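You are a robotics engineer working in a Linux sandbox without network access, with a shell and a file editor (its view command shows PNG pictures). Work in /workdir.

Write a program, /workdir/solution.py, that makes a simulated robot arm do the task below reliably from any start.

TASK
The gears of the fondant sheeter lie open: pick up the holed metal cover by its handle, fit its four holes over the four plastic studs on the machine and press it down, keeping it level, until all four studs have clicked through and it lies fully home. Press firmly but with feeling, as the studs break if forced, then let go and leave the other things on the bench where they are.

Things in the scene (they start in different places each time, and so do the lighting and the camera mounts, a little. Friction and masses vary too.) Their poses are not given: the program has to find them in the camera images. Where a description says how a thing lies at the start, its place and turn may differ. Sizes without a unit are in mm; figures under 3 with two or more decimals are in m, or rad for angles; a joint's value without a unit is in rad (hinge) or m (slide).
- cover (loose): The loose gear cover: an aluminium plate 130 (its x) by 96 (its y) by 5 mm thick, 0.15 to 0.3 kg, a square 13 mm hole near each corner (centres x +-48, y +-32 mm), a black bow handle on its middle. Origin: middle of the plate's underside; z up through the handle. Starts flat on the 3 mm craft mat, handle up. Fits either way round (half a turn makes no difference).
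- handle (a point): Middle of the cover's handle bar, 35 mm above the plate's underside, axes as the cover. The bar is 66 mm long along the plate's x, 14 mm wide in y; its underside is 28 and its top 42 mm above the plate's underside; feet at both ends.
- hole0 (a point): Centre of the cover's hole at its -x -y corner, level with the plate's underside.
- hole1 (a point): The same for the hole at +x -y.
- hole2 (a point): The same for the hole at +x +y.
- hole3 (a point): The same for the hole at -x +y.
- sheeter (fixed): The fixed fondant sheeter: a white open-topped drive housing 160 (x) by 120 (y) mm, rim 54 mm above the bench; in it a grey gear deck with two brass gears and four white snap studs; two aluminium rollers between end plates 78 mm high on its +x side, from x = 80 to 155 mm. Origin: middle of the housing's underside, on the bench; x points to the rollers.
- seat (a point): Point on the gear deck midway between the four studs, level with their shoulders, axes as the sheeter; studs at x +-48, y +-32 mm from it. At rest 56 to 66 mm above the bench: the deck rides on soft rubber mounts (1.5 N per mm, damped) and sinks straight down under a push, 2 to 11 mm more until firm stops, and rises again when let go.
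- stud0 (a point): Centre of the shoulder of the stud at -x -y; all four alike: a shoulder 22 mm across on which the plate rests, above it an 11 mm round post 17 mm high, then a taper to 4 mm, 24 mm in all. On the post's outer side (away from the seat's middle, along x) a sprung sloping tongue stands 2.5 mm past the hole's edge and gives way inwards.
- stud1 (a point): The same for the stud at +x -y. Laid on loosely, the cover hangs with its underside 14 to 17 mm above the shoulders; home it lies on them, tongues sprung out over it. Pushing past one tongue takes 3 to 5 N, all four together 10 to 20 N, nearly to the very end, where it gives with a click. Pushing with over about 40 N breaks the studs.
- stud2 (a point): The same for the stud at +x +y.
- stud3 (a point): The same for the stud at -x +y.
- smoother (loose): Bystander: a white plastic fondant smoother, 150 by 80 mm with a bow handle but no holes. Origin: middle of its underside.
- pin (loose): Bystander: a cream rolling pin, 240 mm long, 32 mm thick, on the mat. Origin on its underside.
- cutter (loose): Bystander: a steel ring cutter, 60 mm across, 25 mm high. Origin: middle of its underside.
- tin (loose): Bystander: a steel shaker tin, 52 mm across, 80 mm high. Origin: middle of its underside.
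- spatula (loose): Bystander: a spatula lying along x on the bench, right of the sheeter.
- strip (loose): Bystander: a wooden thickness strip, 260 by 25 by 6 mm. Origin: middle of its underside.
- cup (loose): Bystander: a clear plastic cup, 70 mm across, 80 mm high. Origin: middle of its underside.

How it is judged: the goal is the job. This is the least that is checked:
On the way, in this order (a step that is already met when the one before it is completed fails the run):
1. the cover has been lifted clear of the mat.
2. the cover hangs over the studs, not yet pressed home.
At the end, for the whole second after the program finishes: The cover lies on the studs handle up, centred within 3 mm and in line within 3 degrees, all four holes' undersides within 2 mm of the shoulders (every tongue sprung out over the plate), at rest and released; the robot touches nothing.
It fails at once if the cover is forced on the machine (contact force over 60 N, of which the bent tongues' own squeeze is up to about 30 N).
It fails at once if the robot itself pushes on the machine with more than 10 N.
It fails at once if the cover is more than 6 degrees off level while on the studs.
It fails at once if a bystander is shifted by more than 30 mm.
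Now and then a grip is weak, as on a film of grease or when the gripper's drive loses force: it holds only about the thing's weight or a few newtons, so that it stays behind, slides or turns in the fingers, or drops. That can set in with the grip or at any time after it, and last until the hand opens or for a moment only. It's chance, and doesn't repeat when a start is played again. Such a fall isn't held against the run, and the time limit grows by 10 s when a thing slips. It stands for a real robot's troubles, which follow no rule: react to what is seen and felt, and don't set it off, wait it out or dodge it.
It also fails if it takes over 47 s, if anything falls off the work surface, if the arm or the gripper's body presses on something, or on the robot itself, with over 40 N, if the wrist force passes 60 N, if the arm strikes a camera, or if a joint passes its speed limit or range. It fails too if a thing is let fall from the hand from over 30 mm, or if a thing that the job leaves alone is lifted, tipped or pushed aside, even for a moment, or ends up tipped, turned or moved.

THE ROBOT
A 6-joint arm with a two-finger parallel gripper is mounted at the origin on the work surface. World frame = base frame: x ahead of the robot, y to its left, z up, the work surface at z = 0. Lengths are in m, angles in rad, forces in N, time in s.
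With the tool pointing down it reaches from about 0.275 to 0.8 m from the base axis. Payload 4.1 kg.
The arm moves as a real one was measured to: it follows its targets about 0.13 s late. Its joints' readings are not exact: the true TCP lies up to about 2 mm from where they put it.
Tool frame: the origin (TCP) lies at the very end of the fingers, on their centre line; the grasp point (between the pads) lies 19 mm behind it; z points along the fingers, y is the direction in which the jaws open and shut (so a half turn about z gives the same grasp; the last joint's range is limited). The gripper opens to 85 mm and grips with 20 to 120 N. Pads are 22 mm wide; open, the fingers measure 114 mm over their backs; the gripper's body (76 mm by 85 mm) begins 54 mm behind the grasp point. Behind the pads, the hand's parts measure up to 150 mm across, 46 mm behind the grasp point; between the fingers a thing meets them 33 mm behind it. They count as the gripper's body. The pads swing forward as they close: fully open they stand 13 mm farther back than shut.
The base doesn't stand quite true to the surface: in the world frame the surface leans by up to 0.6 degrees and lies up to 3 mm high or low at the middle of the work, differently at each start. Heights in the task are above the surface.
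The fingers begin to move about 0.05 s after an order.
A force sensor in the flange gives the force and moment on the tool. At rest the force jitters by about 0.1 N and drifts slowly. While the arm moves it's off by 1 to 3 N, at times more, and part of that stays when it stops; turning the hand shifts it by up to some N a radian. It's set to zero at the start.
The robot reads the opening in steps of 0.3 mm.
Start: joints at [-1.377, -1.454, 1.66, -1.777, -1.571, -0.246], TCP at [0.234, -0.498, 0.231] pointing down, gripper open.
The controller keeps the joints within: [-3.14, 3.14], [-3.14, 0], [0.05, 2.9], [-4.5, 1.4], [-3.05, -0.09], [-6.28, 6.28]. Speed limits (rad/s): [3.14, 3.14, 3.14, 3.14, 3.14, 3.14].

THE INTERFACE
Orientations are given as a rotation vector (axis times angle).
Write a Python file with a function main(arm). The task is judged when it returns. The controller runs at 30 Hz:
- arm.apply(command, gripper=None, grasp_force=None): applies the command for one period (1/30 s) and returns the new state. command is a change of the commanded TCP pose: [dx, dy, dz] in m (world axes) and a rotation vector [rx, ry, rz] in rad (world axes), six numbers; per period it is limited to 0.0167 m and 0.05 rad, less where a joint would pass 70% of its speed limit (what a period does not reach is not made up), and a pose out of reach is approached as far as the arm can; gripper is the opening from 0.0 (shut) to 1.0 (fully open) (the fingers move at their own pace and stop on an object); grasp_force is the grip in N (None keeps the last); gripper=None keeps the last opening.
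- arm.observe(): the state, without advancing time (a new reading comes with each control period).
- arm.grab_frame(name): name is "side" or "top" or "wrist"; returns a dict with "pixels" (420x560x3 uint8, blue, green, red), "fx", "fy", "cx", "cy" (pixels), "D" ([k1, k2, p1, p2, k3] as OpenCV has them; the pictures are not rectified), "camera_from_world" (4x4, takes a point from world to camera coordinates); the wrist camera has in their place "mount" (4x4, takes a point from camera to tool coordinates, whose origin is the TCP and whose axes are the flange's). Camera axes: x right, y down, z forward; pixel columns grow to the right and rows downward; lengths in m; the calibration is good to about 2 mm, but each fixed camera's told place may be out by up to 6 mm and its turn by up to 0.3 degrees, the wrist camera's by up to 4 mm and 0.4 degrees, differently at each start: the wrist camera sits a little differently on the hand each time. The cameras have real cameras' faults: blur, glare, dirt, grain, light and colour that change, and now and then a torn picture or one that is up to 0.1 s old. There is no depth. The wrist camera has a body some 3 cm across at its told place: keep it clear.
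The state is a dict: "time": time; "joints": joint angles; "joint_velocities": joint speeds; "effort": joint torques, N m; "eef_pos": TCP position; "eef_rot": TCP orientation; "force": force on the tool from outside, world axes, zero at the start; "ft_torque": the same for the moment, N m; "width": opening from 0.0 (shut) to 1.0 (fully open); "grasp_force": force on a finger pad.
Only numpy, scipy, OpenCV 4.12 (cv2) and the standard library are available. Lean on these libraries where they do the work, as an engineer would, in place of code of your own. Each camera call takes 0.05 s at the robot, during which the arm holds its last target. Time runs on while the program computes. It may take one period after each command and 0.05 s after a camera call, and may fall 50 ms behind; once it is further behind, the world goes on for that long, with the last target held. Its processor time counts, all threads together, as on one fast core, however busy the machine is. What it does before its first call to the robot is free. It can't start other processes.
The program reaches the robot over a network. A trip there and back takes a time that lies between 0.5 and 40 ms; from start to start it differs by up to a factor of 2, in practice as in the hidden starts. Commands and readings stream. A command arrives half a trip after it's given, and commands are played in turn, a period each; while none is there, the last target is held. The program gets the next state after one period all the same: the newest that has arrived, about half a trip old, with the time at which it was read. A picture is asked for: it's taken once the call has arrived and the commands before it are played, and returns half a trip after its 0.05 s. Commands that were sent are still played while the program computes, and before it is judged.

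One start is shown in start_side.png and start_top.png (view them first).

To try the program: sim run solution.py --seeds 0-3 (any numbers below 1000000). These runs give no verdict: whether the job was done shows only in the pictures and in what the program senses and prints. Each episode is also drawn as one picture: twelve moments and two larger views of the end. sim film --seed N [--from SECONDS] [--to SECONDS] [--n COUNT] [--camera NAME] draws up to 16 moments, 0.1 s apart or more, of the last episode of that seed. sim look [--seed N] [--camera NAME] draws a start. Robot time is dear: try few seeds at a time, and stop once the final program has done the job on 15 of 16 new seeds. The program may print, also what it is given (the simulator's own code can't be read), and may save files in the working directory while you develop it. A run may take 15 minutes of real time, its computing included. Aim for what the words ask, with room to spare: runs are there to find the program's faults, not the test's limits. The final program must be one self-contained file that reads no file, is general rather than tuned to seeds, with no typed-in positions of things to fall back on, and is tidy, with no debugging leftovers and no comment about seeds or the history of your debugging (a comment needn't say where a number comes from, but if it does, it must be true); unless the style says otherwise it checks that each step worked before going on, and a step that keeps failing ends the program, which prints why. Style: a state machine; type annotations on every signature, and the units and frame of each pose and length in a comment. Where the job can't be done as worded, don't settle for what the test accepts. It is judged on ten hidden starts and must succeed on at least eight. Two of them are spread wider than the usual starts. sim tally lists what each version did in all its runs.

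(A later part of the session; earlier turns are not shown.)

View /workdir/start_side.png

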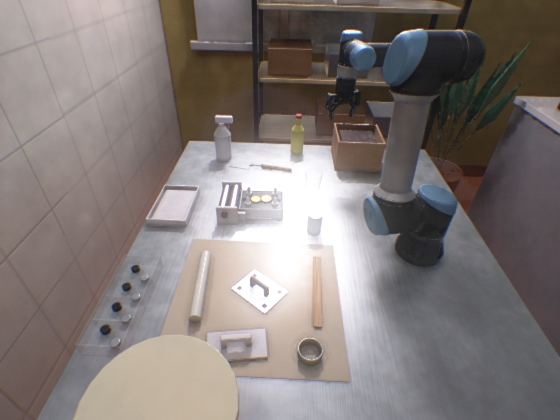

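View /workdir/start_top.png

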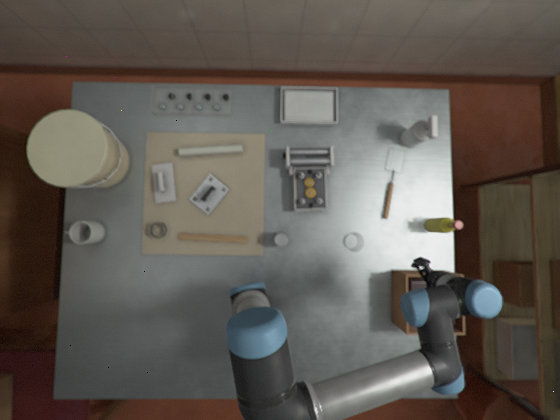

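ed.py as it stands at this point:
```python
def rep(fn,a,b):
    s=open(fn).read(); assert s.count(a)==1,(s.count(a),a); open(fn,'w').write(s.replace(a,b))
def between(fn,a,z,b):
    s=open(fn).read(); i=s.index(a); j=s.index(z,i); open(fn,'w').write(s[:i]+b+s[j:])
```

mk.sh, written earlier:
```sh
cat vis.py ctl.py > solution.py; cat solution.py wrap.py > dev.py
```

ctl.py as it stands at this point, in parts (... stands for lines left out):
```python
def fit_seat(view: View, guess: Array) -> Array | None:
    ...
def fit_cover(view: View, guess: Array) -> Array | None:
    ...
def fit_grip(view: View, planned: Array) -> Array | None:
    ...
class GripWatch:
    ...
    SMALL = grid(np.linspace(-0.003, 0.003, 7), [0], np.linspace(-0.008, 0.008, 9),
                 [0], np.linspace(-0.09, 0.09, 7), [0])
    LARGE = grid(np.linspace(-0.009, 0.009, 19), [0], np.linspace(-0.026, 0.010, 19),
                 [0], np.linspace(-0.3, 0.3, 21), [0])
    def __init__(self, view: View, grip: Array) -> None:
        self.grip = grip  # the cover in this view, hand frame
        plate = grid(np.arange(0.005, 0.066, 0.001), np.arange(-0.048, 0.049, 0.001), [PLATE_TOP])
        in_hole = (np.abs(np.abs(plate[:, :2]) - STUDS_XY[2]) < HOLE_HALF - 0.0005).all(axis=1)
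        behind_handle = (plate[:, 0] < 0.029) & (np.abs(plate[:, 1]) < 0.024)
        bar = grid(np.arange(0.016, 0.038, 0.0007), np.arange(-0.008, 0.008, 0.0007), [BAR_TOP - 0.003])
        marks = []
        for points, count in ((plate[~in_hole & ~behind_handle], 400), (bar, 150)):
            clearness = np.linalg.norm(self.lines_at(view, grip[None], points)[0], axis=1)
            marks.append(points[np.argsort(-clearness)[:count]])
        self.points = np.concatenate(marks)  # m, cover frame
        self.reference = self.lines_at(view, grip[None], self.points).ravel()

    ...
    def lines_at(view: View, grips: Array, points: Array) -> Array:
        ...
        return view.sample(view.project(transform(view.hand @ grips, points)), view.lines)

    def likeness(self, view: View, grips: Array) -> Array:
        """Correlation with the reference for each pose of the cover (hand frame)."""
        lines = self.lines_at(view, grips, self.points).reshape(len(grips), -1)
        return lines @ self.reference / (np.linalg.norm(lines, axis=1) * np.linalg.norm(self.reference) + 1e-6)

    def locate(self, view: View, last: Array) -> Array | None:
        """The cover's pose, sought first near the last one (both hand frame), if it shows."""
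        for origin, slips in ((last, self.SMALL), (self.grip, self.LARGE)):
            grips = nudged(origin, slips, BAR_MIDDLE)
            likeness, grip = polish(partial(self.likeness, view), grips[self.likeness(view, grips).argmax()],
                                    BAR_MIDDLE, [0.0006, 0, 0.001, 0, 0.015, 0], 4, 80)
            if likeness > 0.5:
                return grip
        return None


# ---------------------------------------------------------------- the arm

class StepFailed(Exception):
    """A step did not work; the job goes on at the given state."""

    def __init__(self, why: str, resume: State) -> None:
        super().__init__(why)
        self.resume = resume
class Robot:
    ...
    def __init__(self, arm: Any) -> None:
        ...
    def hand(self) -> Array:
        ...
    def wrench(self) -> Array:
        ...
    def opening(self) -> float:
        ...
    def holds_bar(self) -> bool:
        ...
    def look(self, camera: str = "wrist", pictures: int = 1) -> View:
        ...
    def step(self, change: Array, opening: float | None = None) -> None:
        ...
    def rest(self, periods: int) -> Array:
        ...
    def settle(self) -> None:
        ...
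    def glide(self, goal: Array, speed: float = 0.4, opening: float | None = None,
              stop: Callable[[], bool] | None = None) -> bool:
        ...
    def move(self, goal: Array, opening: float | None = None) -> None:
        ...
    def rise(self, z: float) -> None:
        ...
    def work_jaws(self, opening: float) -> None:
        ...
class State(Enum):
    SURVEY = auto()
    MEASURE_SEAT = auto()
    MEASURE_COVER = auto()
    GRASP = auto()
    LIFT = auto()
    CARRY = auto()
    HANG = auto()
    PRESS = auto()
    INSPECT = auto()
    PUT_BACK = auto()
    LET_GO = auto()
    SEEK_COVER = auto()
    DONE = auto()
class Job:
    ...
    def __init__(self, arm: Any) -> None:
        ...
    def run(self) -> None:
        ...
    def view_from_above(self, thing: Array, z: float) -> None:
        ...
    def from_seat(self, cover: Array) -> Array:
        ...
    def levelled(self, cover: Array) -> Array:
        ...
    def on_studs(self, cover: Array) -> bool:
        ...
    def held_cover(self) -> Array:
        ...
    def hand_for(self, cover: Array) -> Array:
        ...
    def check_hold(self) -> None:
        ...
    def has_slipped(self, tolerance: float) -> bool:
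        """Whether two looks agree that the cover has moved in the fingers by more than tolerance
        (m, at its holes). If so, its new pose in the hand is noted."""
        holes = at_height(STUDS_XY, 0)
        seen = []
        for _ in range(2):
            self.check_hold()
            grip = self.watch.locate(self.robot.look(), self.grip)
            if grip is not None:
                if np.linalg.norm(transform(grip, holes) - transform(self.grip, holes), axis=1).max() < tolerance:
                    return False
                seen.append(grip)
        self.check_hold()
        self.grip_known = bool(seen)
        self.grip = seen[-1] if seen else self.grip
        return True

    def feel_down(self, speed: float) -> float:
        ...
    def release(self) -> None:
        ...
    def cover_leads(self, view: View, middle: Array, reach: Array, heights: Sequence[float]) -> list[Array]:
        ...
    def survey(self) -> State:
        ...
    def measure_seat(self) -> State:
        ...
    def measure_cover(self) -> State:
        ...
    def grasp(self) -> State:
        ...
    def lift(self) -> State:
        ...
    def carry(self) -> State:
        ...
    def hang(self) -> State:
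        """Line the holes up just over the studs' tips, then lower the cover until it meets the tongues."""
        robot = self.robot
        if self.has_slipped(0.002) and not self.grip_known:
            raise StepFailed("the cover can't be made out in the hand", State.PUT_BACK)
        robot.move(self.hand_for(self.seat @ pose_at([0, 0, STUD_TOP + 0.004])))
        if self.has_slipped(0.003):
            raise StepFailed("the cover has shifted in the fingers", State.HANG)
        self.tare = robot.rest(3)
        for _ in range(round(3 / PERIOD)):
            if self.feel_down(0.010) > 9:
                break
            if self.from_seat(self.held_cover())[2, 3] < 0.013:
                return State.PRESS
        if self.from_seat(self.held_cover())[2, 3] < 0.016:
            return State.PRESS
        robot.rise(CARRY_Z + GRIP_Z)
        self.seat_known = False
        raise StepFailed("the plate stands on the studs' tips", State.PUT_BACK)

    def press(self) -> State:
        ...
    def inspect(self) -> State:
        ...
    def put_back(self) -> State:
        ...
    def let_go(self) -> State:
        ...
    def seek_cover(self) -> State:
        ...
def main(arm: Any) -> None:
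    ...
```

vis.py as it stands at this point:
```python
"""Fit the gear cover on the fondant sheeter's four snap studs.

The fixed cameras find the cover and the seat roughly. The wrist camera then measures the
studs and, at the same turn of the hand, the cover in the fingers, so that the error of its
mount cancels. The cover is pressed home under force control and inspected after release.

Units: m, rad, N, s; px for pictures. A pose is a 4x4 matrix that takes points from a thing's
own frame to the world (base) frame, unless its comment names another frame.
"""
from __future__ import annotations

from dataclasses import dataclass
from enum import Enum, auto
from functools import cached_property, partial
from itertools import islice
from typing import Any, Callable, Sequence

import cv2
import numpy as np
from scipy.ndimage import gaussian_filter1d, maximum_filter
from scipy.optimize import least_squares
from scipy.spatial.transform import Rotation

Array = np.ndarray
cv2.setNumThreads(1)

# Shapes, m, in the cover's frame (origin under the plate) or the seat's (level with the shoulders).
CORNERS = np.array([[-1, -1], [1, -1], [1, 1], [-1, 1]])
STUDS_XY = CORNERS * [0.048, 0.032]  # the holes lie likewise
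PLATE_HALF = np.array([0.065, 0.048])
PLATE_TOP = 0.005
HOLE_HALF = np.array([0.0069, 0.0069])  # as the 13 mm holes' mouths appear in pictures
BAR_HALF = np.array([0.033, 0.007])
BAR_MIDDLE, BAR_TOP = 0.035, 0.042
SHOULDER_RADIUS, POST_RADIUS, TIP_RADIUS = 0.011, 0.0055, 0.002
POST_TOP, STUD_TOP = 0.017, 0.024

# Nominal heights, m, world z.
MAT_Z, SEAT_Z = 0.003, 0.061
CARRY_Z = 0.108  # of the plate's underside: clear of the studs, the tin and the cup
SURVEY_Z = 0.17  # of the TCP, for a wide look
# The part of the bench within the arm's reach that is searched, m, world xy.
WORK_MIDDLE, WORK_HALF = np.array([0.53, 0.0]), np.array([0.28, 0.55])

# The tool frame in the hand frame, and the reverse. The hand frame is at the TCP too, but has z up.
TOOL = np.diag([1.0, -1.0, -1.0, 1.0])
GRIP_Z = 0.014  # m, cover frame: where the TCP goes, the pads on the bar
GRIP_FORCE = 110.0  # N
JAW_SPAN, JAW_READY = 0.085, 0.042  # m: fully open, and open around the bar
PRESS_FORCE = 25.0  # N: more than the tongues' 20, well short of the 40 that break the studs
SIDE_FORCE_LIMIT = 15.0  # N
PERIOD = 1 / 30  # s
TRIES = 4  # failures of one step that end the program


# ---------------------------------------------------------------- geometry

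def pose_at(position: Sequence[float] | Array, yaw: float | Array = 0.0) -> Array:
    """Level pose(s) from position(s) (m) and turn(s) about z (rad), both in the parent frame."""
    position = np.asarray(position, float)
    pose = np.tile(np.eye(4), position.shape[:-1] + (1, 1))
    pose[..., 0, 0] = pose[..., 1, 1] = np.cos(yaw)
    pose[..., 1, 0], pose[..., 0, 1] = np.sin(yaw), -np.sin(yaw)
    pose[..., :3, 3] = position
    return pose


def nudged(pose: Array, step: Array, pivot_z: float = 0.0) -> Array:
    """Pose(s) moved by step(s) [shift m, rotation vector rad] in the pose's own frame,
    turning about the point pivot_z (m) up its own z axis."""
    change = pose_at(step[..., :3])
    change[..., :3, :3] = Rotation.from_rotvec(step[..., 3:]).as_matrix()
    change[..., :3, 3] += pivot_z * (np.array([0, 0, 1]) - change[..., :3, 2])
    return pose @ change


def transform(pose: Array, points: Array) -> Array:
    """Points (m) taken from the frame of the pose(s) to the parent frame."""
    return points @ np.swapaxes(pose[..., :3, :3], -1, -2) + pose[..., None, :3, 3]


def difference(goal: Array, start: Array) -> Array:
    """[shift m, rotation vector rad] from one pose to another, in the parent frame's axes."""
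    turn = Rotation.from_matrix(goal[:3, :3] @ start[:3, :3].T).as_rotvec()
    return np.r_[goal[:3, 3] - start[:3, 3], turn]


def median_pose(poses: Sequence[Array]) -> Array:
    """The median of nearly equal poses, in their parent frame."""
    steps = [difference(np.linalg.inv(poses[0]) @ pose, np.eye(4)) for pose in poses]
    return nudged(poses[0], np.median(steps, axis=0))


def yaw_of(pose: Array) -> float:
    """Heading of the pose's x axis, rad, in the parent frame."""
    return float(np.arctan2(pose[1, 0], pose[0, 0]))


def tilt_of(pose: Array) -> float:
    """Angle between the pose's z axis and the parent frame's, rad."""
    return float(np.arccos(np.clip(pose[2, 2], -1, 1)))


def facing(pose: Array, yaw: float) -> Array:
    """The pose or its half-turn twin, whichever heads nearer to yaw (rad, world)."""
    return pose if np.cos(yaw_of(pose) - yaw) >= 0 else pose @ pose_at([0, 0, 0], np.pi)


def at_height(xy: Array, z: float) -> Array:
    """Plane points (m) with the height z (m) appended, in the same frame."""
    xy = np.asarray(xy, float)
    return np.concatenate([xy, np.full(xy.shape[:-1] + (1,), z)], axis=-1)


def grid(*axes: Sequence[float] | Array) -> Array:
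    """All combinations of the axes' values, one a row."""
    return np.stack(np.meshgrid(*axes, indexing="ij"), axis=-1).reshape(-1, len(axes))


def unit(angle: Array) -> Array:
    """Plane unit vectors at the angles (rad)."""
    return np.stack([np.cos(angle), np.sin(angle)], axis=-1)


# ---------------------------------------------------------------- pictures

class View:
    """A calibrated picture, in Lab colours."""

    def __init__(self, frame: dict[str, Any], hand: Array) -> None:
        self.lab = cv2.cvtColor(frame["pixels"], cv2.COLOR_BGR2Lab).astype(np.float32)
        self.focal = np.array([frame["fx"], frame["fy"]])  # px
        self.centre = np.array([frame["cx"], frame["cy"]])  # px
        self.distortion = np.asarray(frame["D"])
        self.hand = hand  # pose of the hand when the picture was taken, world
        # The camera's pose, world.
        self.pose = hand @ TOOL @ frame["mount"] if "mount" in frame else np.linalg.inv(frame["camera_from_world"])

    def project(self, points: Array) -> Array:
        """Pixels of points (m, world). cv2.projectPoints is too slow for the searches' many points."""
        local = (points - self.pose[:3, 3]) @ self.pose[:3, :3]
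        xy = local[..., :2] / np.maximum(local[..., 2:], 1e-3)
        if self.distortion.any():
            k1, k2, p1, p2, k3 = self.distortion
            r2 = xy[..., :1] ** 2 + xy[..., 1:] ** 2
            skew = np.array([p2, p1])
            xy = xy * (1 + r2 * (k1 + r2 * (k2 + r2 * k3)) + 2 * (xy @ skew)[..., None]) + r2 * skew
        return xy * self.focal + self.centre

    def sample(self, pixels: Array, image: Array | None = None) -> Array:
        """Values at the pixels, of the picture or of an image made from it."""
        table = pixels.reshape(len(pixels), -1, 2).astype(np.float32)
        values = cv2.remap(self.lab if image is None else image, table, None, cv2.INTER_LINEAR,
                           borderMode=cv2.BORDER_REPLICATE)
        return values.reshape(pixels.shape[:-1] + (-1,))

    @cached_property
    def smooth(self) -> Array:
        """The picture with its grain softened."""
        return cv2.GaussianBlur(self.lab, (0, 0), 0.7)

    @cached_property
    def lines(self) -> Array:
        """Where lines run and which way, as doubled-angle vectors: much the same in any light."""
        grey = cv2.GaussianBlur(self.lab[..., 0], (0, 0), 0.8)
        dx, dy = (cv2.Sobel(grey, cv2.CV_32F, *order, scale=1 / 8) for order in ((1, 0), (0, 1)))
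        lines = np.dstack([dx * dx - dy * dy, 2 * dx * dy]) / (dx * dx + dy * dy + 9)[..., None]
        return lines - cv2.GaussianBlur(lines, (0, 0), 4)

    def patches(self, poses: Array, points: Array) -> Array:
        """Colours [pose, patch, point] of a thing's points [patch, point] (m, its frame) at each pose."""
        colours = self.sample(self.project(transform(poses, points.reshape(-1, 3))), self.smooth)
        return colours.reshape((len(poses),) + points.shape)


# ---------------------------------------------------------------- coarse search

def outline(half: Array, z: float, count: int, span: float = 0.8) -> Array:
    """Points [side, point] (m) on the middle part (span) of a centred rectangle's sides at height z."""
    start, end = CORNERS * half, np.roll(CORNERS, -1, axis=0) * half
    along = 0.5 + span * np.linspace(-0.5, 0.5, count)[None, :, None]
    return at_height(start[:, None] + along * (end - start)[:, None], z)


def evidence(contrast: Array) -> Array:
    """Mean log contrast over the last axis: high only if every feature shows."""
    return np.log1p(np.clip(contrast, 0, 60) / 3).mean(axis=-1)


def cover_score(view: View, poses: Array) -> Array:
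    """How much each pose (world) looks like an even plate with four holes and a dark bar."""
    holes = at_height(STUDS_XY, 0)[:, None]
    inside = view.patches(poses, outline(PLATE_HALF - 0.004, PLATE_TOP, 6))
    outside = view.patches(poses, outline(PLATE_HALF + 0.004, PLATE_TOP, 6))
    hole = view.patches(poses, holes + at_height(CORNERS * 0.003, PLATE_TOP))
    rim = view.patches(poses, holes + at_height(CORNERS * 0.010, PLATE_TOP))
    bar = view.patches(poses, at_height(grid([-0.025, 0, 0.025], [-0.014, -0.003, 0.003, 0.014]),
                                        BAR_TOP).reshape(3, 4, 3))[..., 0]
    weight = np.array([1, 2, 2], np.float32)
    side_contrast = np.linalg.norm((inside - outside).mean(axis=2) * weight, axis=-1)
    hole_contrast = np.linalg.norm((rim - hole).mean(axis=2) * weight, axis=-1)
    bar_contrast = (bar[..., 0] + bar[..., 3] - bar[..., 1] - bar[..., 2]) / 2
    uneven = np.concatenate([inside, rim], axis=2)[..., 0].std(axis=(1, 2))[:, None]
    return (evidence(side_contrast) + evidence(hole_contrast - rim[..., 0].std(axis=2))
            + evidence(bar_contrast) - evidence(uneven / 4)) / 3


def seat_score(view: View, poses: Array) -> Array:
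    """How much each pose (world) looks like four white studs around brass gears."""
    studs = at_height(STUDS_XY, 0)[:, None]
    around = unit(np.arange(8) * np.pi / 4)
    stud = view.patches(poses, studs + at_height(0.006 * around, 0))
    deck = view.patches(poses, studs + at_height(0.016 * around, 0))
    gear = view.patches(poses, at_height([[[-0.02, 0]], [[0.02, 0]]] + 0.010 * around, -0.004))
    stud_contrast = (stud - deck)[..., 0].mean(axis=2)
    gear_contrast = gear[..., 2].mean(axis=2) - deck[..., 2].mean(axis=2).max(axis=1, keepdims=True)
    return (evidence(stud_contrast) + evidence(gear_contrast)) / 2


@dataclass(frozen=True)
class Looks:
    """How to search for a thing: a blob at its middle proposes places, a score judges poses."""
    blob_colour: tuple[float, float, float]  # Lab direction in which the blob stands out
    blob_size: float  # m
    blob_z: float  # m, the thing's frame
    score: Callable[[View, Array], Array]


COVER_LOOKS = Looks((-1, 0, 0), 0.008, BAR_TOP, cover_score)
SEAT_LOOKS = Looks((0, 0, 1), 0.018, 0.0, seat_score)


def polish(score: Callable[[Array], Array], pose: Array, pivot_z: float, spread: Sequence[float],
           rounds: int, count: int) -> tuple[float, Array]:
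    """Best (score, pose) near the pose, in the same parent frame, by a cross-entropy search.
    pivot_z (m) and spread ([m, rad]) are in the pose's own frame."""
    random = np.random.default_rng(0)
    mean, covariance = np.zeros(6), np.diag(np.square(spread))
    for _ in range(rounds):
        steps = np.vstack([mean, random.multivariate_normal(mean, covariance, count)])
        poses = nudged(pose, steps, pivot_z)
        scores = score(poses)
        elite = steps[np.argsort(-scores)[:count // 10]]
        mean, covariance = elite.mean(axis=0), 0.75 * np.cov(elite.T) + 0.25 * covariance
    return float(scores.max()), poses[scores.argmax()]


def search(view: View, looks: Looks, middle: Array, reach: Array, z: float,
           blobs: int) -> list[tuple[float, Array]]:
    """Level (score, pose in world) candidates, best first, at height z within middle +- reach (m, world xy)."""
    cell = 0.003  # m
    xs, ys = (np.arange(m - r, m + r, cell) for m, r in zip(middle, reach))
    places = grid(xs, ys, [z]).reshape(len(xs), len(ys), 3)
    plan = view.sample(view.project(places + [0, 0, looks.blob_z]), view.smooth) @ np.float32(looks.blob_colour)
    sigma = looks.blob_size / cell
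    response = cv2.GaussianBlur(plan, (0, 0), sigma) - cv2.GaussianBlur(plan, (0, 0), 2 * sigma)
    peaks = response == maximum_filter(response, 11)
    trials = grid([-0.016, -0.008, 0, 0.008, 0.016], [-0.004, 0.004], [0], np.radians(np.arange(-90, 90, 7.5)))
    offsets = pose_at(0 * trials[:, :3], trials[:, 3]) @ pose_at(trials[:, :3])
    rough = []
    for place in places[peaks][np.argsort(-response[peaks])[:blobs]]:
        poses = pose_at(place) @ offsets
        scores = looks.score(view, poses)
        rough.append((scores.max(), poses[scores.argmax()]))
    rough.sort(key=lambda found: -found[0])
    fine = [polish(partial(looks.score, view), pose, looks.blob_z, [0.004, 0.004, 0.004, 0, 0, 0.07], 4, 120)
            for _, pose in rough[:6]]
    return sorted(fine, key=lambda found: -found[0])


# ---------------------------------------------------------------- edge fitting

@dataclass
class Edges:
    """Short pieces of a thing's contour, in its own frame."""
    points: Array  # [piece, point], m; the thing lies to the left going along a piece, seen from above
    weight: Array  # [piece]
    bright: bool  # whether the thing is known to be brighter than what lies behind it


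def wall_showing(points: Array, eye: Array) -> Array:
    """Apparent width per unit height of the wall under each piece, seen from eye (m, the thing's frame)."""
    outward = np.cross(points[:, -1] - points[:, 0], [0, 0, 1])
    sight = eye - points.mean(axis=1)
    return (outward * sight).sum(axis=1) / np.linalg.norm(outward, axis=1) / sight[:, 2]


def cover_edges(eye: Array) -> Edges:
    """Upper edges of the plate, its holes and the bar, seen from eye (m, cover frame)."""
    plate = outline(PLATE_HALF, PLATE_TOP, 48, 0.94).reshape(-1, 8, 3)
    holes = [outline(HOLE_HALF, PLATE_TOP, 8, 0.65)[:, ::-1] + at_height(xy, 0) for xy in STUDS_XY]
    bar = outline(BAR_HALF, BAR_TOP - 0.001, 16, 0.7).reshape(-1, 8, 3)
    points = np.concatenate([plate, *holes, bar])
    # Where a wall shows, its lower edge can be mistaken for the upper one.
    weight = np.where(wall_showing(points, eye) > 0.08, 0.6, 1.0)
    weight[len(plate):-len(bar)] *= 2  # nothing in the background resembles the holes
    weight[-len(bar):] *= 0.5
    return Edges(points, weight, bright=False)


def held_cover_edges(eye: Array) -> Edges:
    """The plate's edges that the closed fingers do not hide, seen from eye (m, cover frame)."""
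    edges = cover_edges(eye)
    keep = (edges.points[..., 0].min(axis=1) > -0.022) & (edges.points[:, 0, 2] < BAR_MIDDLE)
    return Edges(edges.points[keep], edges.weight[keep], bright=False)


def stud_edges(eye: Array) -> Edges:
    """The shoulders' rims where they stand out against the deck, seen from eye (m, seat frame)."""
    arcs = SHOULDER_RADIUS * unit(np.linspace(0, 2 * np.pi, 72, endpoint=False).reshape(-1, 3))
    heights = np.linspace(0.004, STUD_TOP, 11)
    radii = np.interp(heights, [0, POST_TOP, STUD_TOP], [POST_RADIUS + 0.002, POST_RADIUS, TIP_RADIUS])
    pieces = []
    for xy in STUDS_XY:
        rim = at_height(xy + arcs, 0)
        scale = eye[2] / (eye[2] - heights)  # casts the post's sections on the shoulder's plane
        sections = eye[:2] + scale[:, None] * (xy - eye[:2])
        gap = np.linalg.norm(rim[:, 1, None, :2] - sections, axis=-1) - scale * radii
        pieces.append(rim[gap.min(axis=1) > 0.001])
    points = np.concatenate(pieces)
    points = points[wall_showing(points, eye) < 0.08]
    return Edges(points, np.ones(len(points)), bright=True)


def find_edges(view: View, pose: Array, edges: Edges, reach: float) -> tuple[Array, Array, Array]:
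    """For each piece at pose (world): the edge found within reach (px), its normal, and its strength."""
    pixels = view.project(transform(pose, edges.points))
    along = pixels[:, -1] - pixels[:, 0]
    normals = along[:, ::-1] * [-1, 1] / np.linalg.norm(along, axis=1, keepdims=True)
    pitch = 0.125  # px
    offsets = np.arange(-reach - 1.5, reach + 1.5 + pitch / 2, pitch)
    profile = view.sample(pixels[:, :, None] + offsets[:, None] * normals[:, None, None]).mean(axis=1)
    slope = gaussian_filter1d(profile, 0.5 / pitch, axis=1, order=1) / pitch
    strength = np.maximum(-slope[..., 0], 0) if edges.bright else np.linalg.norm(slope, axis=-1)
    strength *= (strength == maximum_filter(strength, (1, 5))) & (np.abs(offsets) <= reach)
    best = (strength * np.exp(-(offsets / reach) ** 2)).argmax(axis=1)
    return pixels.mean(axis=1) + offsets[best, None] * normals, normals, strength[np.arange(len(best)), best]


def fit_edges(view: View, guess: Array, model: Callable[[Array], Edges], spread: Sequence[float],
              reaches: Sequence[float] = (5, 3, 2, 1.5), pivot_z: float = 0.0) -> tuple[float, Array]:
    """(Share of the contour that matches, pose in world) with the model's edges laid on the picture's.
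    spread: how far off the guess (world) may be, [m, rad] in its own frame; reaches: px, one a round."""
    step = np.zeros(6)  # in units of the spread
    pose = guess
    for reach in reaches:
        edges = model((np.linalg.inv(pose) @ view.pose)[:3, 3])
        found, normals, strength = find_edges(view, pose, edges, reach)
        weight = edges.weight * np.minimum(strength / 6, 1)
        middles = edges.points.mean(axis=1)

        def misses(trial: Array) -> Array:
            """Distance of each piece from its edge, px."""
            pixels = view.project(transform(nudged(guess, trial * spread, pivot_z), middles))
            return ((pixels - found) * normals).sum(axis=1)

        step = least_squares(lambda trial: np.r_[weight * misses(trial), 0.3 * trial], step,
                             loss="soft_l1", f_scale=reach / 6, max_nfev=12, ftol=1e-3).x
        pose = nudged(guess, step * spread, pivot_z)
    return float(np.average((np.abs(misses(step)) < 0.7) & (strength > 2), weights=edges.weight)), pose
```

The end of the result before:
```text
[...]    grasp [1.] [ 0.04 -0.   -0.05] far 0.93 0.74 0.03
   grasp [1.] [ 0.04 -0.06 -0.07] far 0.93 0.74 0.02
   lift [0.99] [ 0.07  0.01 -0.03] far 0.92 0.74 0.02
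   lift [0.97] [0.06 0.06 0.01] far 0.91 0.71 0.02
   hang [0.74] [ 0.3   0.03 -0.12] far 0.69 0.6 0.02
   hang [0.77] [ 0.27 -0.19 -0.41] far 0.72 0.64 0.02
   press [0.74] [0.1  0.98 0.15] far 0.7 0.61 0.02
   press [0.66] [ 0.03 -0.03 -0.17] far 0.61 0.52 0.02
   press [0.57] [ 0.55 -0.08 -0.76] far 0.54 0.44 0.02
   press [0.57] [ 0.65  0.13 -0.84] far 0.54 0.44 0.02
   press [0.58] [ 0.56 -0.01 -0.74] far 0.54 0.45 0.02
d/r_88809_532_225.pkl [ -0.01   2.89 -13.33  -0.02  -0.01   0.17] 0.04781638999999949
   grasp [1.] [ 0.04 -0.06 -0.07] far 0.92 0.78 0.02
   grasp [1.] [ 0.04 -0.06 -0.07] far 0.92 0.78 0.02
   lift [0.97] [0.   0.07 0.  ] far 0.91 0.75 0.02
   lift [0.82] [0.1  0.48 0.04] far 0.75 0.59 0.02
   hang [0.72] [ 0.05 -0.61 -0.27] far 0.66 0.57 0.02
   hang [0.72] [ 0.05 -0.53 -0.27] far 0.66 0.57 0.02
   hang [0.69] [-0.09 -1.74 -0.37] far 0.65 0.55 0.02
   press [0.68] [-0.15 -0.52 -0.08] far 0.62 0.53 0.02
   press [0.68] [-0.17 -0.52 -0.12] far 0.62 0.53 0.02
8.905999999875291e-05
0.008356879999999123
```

```bash
cd /workdir; python3 - <<'E'
from ed import *
rep('ctl.py','''        marks = []
        for points, count in ((plate[~in_hole & ~behind_handle], 400), (bar, 150)):''','''        foot = grid([BAR_HALF[0]], np.arange(-0.005, 0.005, 0.0005), np.arange(-0.005, BAR_TOP, 0.001))
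        marks = []
        for points, count in ((plate[~in_hole & ~behind_handle], 400), (bar, 100), (foot, 180)):''')
between('ctl.py','    def locate(self','# ---------------------------------------------------------------- the arm','''    def locate(self, view: View, last: Array) -> Array | None:
        """The cover's pose, sought first near the last one (both hand frame), if it shows."""
        found = []
        for origin, slips in ((last, self.SMALL), (self.grip, self.LARGE)):
            grips = nudged(origin, slips, BAR_MIDDLE)
            found.append(polish(partial(self.likeness, view), grips[self.likeness(view, grips).argmax()],
                                BAR_MIDDLE, [0.0006, 0, 0.001, 0, 0.015, 0], 4, 80))
            likeness, grip = max(found, key=lambda fit: fit[0])
            if likeness > 0.5 and hole_shift(grip, last) < 0.002:
                break
        return grip if likeness > 0.4 else None


''')
rep('vis.py','def grid(','''def hole_shift(cover: Array, other: Array) -> float:
    """The farthest a hole moves (m) between two poses of the cover in the same frame."""
    holes = at_height(STUDS_XY, 0)
    return float(np.linalg.norm(transform(cover, holes) - transform(other, holes), axis=1).max())


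def grid(''')
rep('ctl.py','''        holes = at_height(STUDS_XY, 0)
        seen''','        seen')
rep('ctl.py','np.linalg.norm(transform(grip, holes) - transform(self.grip, holes), axis=1).max()','hole_shift(grip, self.grip)')
rep('ctl.py','has_slipped(0.002)','has_slipped(0.0025)')
E
sh mk.sh; sim run dev.py --seeds 5-12
```

```text
seed 5: ran (22.82 s, 0.38 s of it while the program computed)
  peaks (forces smoothed over 0.04 s; joint_speed as a share of its limit): {'wrist_N': 25.16, 'joint_speed': 0.26}
  printed:
    3.5 measure_seat [0.98, 0.98, 0.98, 0.98] [ 505.1  -132.35   60.59    0.23    0.06  -10.11]
    5.2 measure_cover [0.95] [459.91 144.52   2.9    0.72   0.12  53.44]
    8.2 grasp 0.96 (array([ -0.11,  -0.27, -14.14,   0.  ,   0.33,  -0.17]), 107)
    9.9 lift ['0.94:-0.0,-0.2,0.0', '0.86:-0.3,0.2,0.5'] 
    14.1 hang ['0.71:-0.0,-0.1,0.1', '0.75:0.0,-0.4,-0.1'] 
    19.7 press ['0.77:-0.0,0.6,0.4', '0.74:0.1,1.3,0.5', '0.60:0.9,0.9,-0.6', '0.60:-0.1,-0.4,0.1', '0.62:-0.1,-0.6,0.0'] [ 7.4   3.74 26.15  1.15  2.15  0.07]
    21.5 measure_cover [0.88] [ 504.76 -132.19   58.67    0.94    0.48  -10.36]
    21.5 inspect [] [-0.36  0.09 -1.92  0.72  0.42 -0.24]
    The cover is home and released.
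    d/r_15220_505_132.pkl
seed 6: ran (40.98 s, 2.72 s of it while the program computed)
  peaks (forces smoothed over 0.04 s; joint_speed as a share of its limit): {'wrist_N': 26.28, 'joint_speed': 0.22}
  printed:
    3.2 measure_seat [0.96, 0.98, 0.98, 1.0] [ 529.02 -354.33   65.99   -0.1     0.33   -5.86]
    5.5 measure_cover [0.96] [462.71 110.75   9.42   1.16  -0.08  83.87]
    8.6 grasp 1.0 (array([ -0.12,  -0.6 , -13.72,   0.07,   0.29,   0.13]), 85)
    10.3 lift ['0.97:0.0,0.3,0.1', '0.90:0.3,0.7,-0.1'] 
    15.1 hang ['0.78:0.8,-0.4,-0.8', '0.77:0.8,-0.9,-0.9'] 
    23.0 press ['0.78:0.2,-0.2,0.1', '0.74:0.1,-0.5,-0.0', '0.64:-0.3,-0.8,-0.3', '0.65:-0.6,0.3,0.3', '0.63:-1.0,3.6,0.4', '0.65:-0.8,3.8,0.1', '0.64:-0.8,7.7,0.2', '0.64:-0.8,8.2,0.3'] [ 3.25  3.14 14.39  0.76  0.77  0.03]
    PRESS: the fingers slide on the bar
    24.1 let_go [] 
    24.9 measure_cover [0.73, 0.73, 0.58, 0.69] [ 527.8  -353.96   64.96    0.54    0.62   -5.85]
    27.9 grasp 0 (array([  0.  ,  -0.61, -14.  ,   0.  ,   0.  ,   0.  ]), 107)
    30.5 press ['0.98:-0.0,0.1,0.0', '0.96:-0.2,0.6,0.5'] [ 6.13  5.59 25.12  1.64  1.64  0.05]
    32.3 measure_cover [0.72, 0.73, 0.56, 0.57] [ 527.44 -353.68   66.33    0.47    2.89   -6.11]
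    32.3 inspect [] [-1.63  0.49  0.33  0.57  2.56 -0.25]
    INSPECT: the cover is not home: a hole stands 2.8 mm high
    35.6 grasp 0 (array([  0.  ,  -0.61, -14.  ,   0.  ,   0.  ,   0.  ]), 107)
    37.7 press ['0.91:-0.9,-0.3,1.2'] [11.44  5.71 25.12  1.96  2.48  0.06]
    39.5 measure_cover [0.7, 0.69, 0.54, 0.64] [ 527.52 -353.74   66.07   -1.62    1.41   -6.19]
    39.5 inspect [] [-1.55  0.44  0.07 -1.52  1.08 -0.33]
    The cover is home and released.
    d/r_15258_529_354.pkl
seed 7: ran (21.28 s, 0.52 s of it while the program computed)
  peaks (forces smoothed over 0.04 s; joint_speed as a share of its limit): {'wrist_N': 24.04, 'joint_speed': 0.5}
  printed:
    3.4 measure_seat [1.0, 0.94, 0.94, 0.94] [ 534.19 -198.88   60.94    0.14    0.19  -12.56]
    5.2 measure_cover [0.98] [559.13 152.67   7.24   0.62   0.52 -56.83]
    8.2 grasp 1.0 (array([  0.62,   1.75, -13.75,   0.07,   0.14,   0.26]), 107)
    9.9 lift ['0.99:0.0,0.0,0.0', '0.97:0.1,-0.1,-0.1'] 
    14.0 hang ['0.84:-0.1,-0.6,-0.2', '0.84:-0.3,-0.8,-0.1'] 
    18.1 press ['0.83:-0.2,-1.1,-0.3', '0.78:-0.3,-1.1,-0.2', '0.73:0.4,-0.1,-0.8', '0.73:0.3,-0.0,-0.7'] [ 6.41  3.63 25.    1.06  1.63  0.04]
    19.9 measure_cover [0.93] [ 533.77 -198.64   59.01    1.03   -0.12  -12.68]
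    19.9 inspect [] [-0.45  0.15 -1.93  0.89 -0.32 -0.12]
    The cover is home and released.
    d/r_15218_534_198.pkl
seed 8: ran (23.12 s, 0.53 s of it while the program computed)
  peaks (forces smoothed over 0.04 s; joint_speed as a share of its limit): {'wrist_N': 24.3, 'joint_speed': 0.22}
  printed:
    3.5 measure_seat [0.28, 1.0, 0.17, 1.0, 0.98, 1.0] [ 510.78 -177.17   64.82   -0.02    0.12   12.89]
    5.5 measure_cover [0.52, 0.89] [495.58 175.9    3.93   0.36   0.14  85.38]
    8.5 grasp 0.96 (array([ -0.1 ,   1.99, -14.15,   0.02,   0.2 ,  -0.27]), 107)
    10.2 lift ['0.99:0.1,-0.1,-0.1', '0.92:-0.3,0.3,0.4'] 
    14.5 hang ['0.75:-0.3,-0.7,0.4', '0.78:-0.2,-1.0,0.2'] 
    20.0 press ['0.73:-0.2,-0.7,0.3', '0.71:-0.3,-0.7,0.3', '0.63:-0.3,0.2,0.7', '0.63:-0.3,0.0,0.7', '0.66:-0.2,0.2,0.6'] [ 6.11  4.22 25.68  1.09  1.74  0.05]
    21.8 measure_cover [0.86] [ 510.33 -177.28   62.9     0.8    -0.12   12.88]
    21.8 inspect [] [-0.46 -0.01 -1.92  0.82 -0.24 -0.01]
    The cover is home and released.
    d/r_15220_510_177.pkl
seed 9: stopped at 57.00 s: out of time (57.0 s, 6.72 s of it while the program computed)
  peaks (forces smoothed over 0.04 s; joint_speed as a share of its limit): {'wrist_N': 25.34, 'joint_speed': 0.37}
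  printed:
    3.5 measure_seat [1.0, 1.0, 1.0, 1.0] [ 491.82 -177.46   63.89   -0.11    0.15   12.61]
    5.1 measure_cover [0.48, 0.92] [603.83 107.22   1.81  -0.31   0.35  -7.31]
    8.1 grasp 0.89 (array([  0.06,  -1.19, -13.49,   0.07,   0.2 ,  -0.06]), 107)
    9.8 lift ['0.98:0.0,-0.1,-0.0', '0.89:0.3,-0.5,-0.5'] 
    14.7 hang ['0.68:0.7,-1.4,-1.8', '0.66:0.7,-1.5,-1.8', '0.69:0.8,-1.7,-2.0'] 
    21.1 press ['0.64:0.8,-0.3,-1.6', '0.62:0.7,-1.5,-1.8', '0.56:0.8,-1.3,-1.9', '0.59:1.9,-1.2,-3.4', '0.59:1.9,-0.1,-3.1'] [ 6.77  2.69 26.18  0.93  1.78  0.11]
    22.9 measure_cover [0.76, 0.7, 0.61, 0.65] [ 491.16 -177.18   66.6     0.28    3.57   12.43]
    22.9 inspect [] [-0.59  0.42  2.71  0.39  3.43 -0.17]
    INSPECT: the cover is not home: a hole stands 5.8 mm high
    26.2 grasp 0 (array([  0.  ,  -1.18, -14.  ,   0.  ,   0.  ,   0.  ]), 107)
    30.1 press ['0.77:-1.3,-0.6,1.6', '0.78:-1.3,-0.5,1.5'] [12.13  3.47 26.18  0.94  2.56  0.11]
    31.9 measure_cover [0.8, 0.53, 0.6, 0.6] [ 490.93 -177.29   66.03    1.2     3.51   12.33]
    31.9 inspect [] [-0.84  0.36  2.14  1.31  3.36 -0.28]
    INSPECT: the cover is not home: a hole stands 5.7 mm high
    35.2 grasp 0 (array([  0.  ,  -1.18, -14.  ,   0.  ,   0.  ,   0.  ]), 107)
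    38.6 press ['0.81:-1.2,-0.4,1.5', '0.79:-1.2,-0.2,1.5'] [16.73  3.47 26.18  0.97  2.81  0.11]
    40.4 measure_cover [0.78, 0.52, 0.51, 0.61] [ 490.97 -177.5    66.14    1.15    3.46   12.16]
    40.4 inspect [] [-0.85  0.14  2.25  1.26  3.32 -0.44]
    INSPECT: the cover is not home: a hole stands 5.7 mm high
    43.7 grasp 0 (array([  0.  ,  -1.18, -14.  ,   0.  ,   0.  ,   0.  ]), 107)
    46.9 press ['0.84:-0.9,1.8,2.3', '0.77:-0.9,7.3,2.7', '0.77:-0.9,8.5,2.6'] [16.73  3.47 26.18  0.97  2.81  0.13]
    PRESS: the fingers slide on the bar
    47.9 let_go [] 
    48.7 measure_cover [0.77, 0.61, 0.5, 0.55] [ 490.89 -177.49   66.69   -0.      3.53   12.1 ]
    52.1 grasp 0 (array([  0.  ,  -1.18, -14.  ,   0.  ,   0.  ,   0.  ]), 107)
    56.0 press ['0.81:-1.3,-1.0,1.6', '0.79:-1.4,-0.3,1.9'] [16.73  3.47 26.18  0.97  2.81  0.13]
    57.0 inspect [] [-0.92  0.17  2.8   0.11  3.39 -0.5 ]
    d/r_15307_491_177.pkl
seed 10: ran (44.39 s, 0.92 s of it while the program computed)
  peaks (forces smoothed over 0.04 s; joint_speed as a share of its limit): {'wrist_N': 25.5, 'joint_speed': 0.23}
  printed:
    3.3 measure_seat [1.0, 0.94, 0.93, 0.94] [ 561.41 -257.36   61.43   -0.15    0.28  -16.19]
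    4.9 measure_cover [0.95] [589.24  78.17   2.25   1.29   0.3   21.88]
    7.9 grasp 0.89 (array([ -0.11,   3.28, -12.79,   0.16,   0.57,   0.19]), 107)
    9.5 lift ['0.98:0.0,-0.3,-0.1', '0.93:-0.2,0.3,0.5'] 
    13.6 hang ['0.75:0.0,-0.8,-0.3', '0.79:0.0,-0.5,-0.3'] 
    18.6 press ['0.76:-0.1,-0.8,-0.3', '0.69:-0.0,-0.8,-0.5', '0.63:-0.1,-0.5,-0.1', '0.61:-0.3,-0.5,0.1'] [ 6.39  3.3  24.69  1.12  1.92  0.03]
    20.4 measure_cover [0.73, 0.77, 0.64, 0.63] [ 560.37 -257.68   63.73    0.9     1.82  -15.62]
    20.4 inspect [] [-0.93 -0.6   2.29  1.05  1.54  0.58]
    INSPECT: the cover is not home: a hole stands 4.2 mm high
    23.4 grasp 0 (array([  0.  ,   3.28, -14.  ,   0.  ,   0.  ,   0.  ]), 107)
    26.1 press ['0.97:-0.1,0.2,0.2', '0.94:-0.4,0.9,0.9'] [ 6.39  4.   24.69  1.12  1.92  0.03]
    27.9 measure_cover [0.81, 0.7, 0.7, 0.53] [ 560.2  -258.06   63.24    0.48    1.5   -15.51]
    27.9 inspect [] [-0.98 -1.02  1.8   0.62  1.22  0.69]
    INSPECT: the cover is not home: a hole stands 3.2 mm high
    30.9 grasp 0 (array([  0.  ,   3.28, -14.  ,   0.  ,   0.  ,   0.  ]), 107)
    33.6 press ['0.98:-0.1,0.1,0.1', '0.95:-0.3,0.5,0.5'] [ 6.39  4.9  24.69  1.34  1.92  0.1 ]
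    35.5 measure_cover [0.78, 0.82, 0.59, 0.66] [ 560.09 -257.89   62.74   -0.      1.06  -15.53]
    35.5 inspect [] [-1.13 -0.87  1.3   0.15  0.78  0.66]
    INSPECT: the cover is not home: a hole stands 2.0 mm high
    38.4 grasp 0 (array([  0.  ,   3.28, -14.  ,   0.  ,   0.  ,   0.  ]), 107)
    41.1 press ['0.98:-0.1,0.2,0.1', '0.96:-0.3,0.6,0.5'] [ 6.39  4.9  24.69  1.42  1.92  0.1 ]
    42.9 measure_cover [0.76, 0.71, 0.84, 0.57] [ 560.   -257.96   62.97    0.42    1.43  -15.36]
    42.9 inspect [] [-1.2  -0.98  1.53  0.57  1.15  0.83]
    INSPECT: the cover is not home: a hole stands 2.8 mm high
    Giving up: INSPECT failed 4 times.
    d/r_15278_561_257.pkl
seed 11: ran (30.02 s, 1.74 s of it while the program computed)
  peaks (forces smoothed over 0.04 s; joint_speed as a share of its limit): {'wrist_N': 22.47, 'joint_speed': 0.41}
  printed:
    3.2 measure_seat [0.98, 0.96, 0.98, 0.98] [ 554.5  -257.84   58.09    0.03    0.24  -21.83]
    5.4 measure_cover [0.98] [426.91 205.31  -2.97   0.38   0.01 -58.44]
    8.6 grasp 1.0 (array([  0.36,  -0.92, -12.73,   0.06,  -0.05,   0.08]), 11)
    9.7 lift ['0.95:-0.3,-15.5,0.2', '0.95:-0.2,-15.7,-0.1'] 
    LIFT: the cover slips in the fingers
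    11.8 let_go [] 
    11.8 put_back [] 
    12.6 measure_cover [0.98] [426.27 204.88  -2.51   0.02  -0.27 -58.47]
    15.7 grasp 0.96 (array([  0.36,  -0.89, -13.33,   0.05,  -0.  ,   0.01]), 107)
    17.4 lift ['0.99:-0.0,0.0,0.0', '0.97:0.0,0.3,0.1'] 
    22.0 hang ['0.80:0.1,-1.1,-0.8', '0.80:0.0,-0.8,-0.6'] 
    26.7 press ['0.75:0.0,-1.0,-0.7', '0.74:0.2,-0.7,-0.8', '0.72:0.4,-0.3,-0.8', '0.74:0.4,-0.4,-0.9'] [ 5.61  3.94 23.86  1.14  1.36  0.02]
    28.5 measure_cover [0.78, 0.81, 0.7, 0.58] [ 553.86 -257.81   57.11    0.56   -0.24  -21.89]
    28.5 inspect [] [-0.6  -0.21 -0.99  0.52 -0.48 -0.05]
    The cover is home and released.
    d/r_15265_554_257.pkl
seed 12: ran (23.21 s, 0.26 s of it while the program computed)
  peaks (forces smoothed over 0.04 s; joint_speed as a share of its limit): {'wrist_N': 23.29, 'joint_speed': 0.26}
  printed:
    3.6 measure_seat [0.98, 0.98, 1.0, 0.98] [ 545.41 -123.33   68.65   -0.12   -0.14  -14.95]
    5.7 measure_cover [0.95] [558.28 222.41   6.73   0.31   0.29  63.24]
    8.6 grasp 0.93 (array([  0.06,   0.79, -14.02,   0.02,   0.08,  -0.21]), 107)
    10.2 lift ['0.97:0.1,-0.2,-0.2', '0.87:-0.2,0.0,0.2'] 
    14.7 hang ['0.82:-0.0,0.4,0.2', '0.83:0.1,-0.2,-0.2'] 
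    20.1 press ['0.82:0.2,0.3,-0.2', '0.79:0.0,0.6,0.1', '0.73:0.4,0.1,-0.5', '0.73:0.5,-0.3,-0.7', '0.74:-0.2,0.7,0.4'] [ 6.27  2.75 25.58  0.9   1.63  0.05]
    21.9 measure_cover [0.9] [ 545.07 -123.2    67.03    0.43   -0.23  -14.77]
    21.9 inspect [] [-0.36  0.04 -1.62  0.54 -0.09  0.17]
    The cover is home and released.
    d/r_15284_545_123.pkl
seed 5 drawn, picture: /workdir/pics/film_15_5.png
seed 6 drawn, picture: /workdir/pics/film_15_6.png
seed 7 drawn, picture: /workdir/pics/film_15_7.png
seed 8 drawn, picture: /workdir/pics/film_15_8.png
seed 9 drawn, picture: /workdir/pics/film_15_9.png
seed 10 drawn, picture: /workdir/pics/film_15_10.png
seed 11 drawn, picture: /workdir/pics/film_15_11.png
seed 12 drawn, picture: /workdir/pics/film_15_12.png
8 run
```

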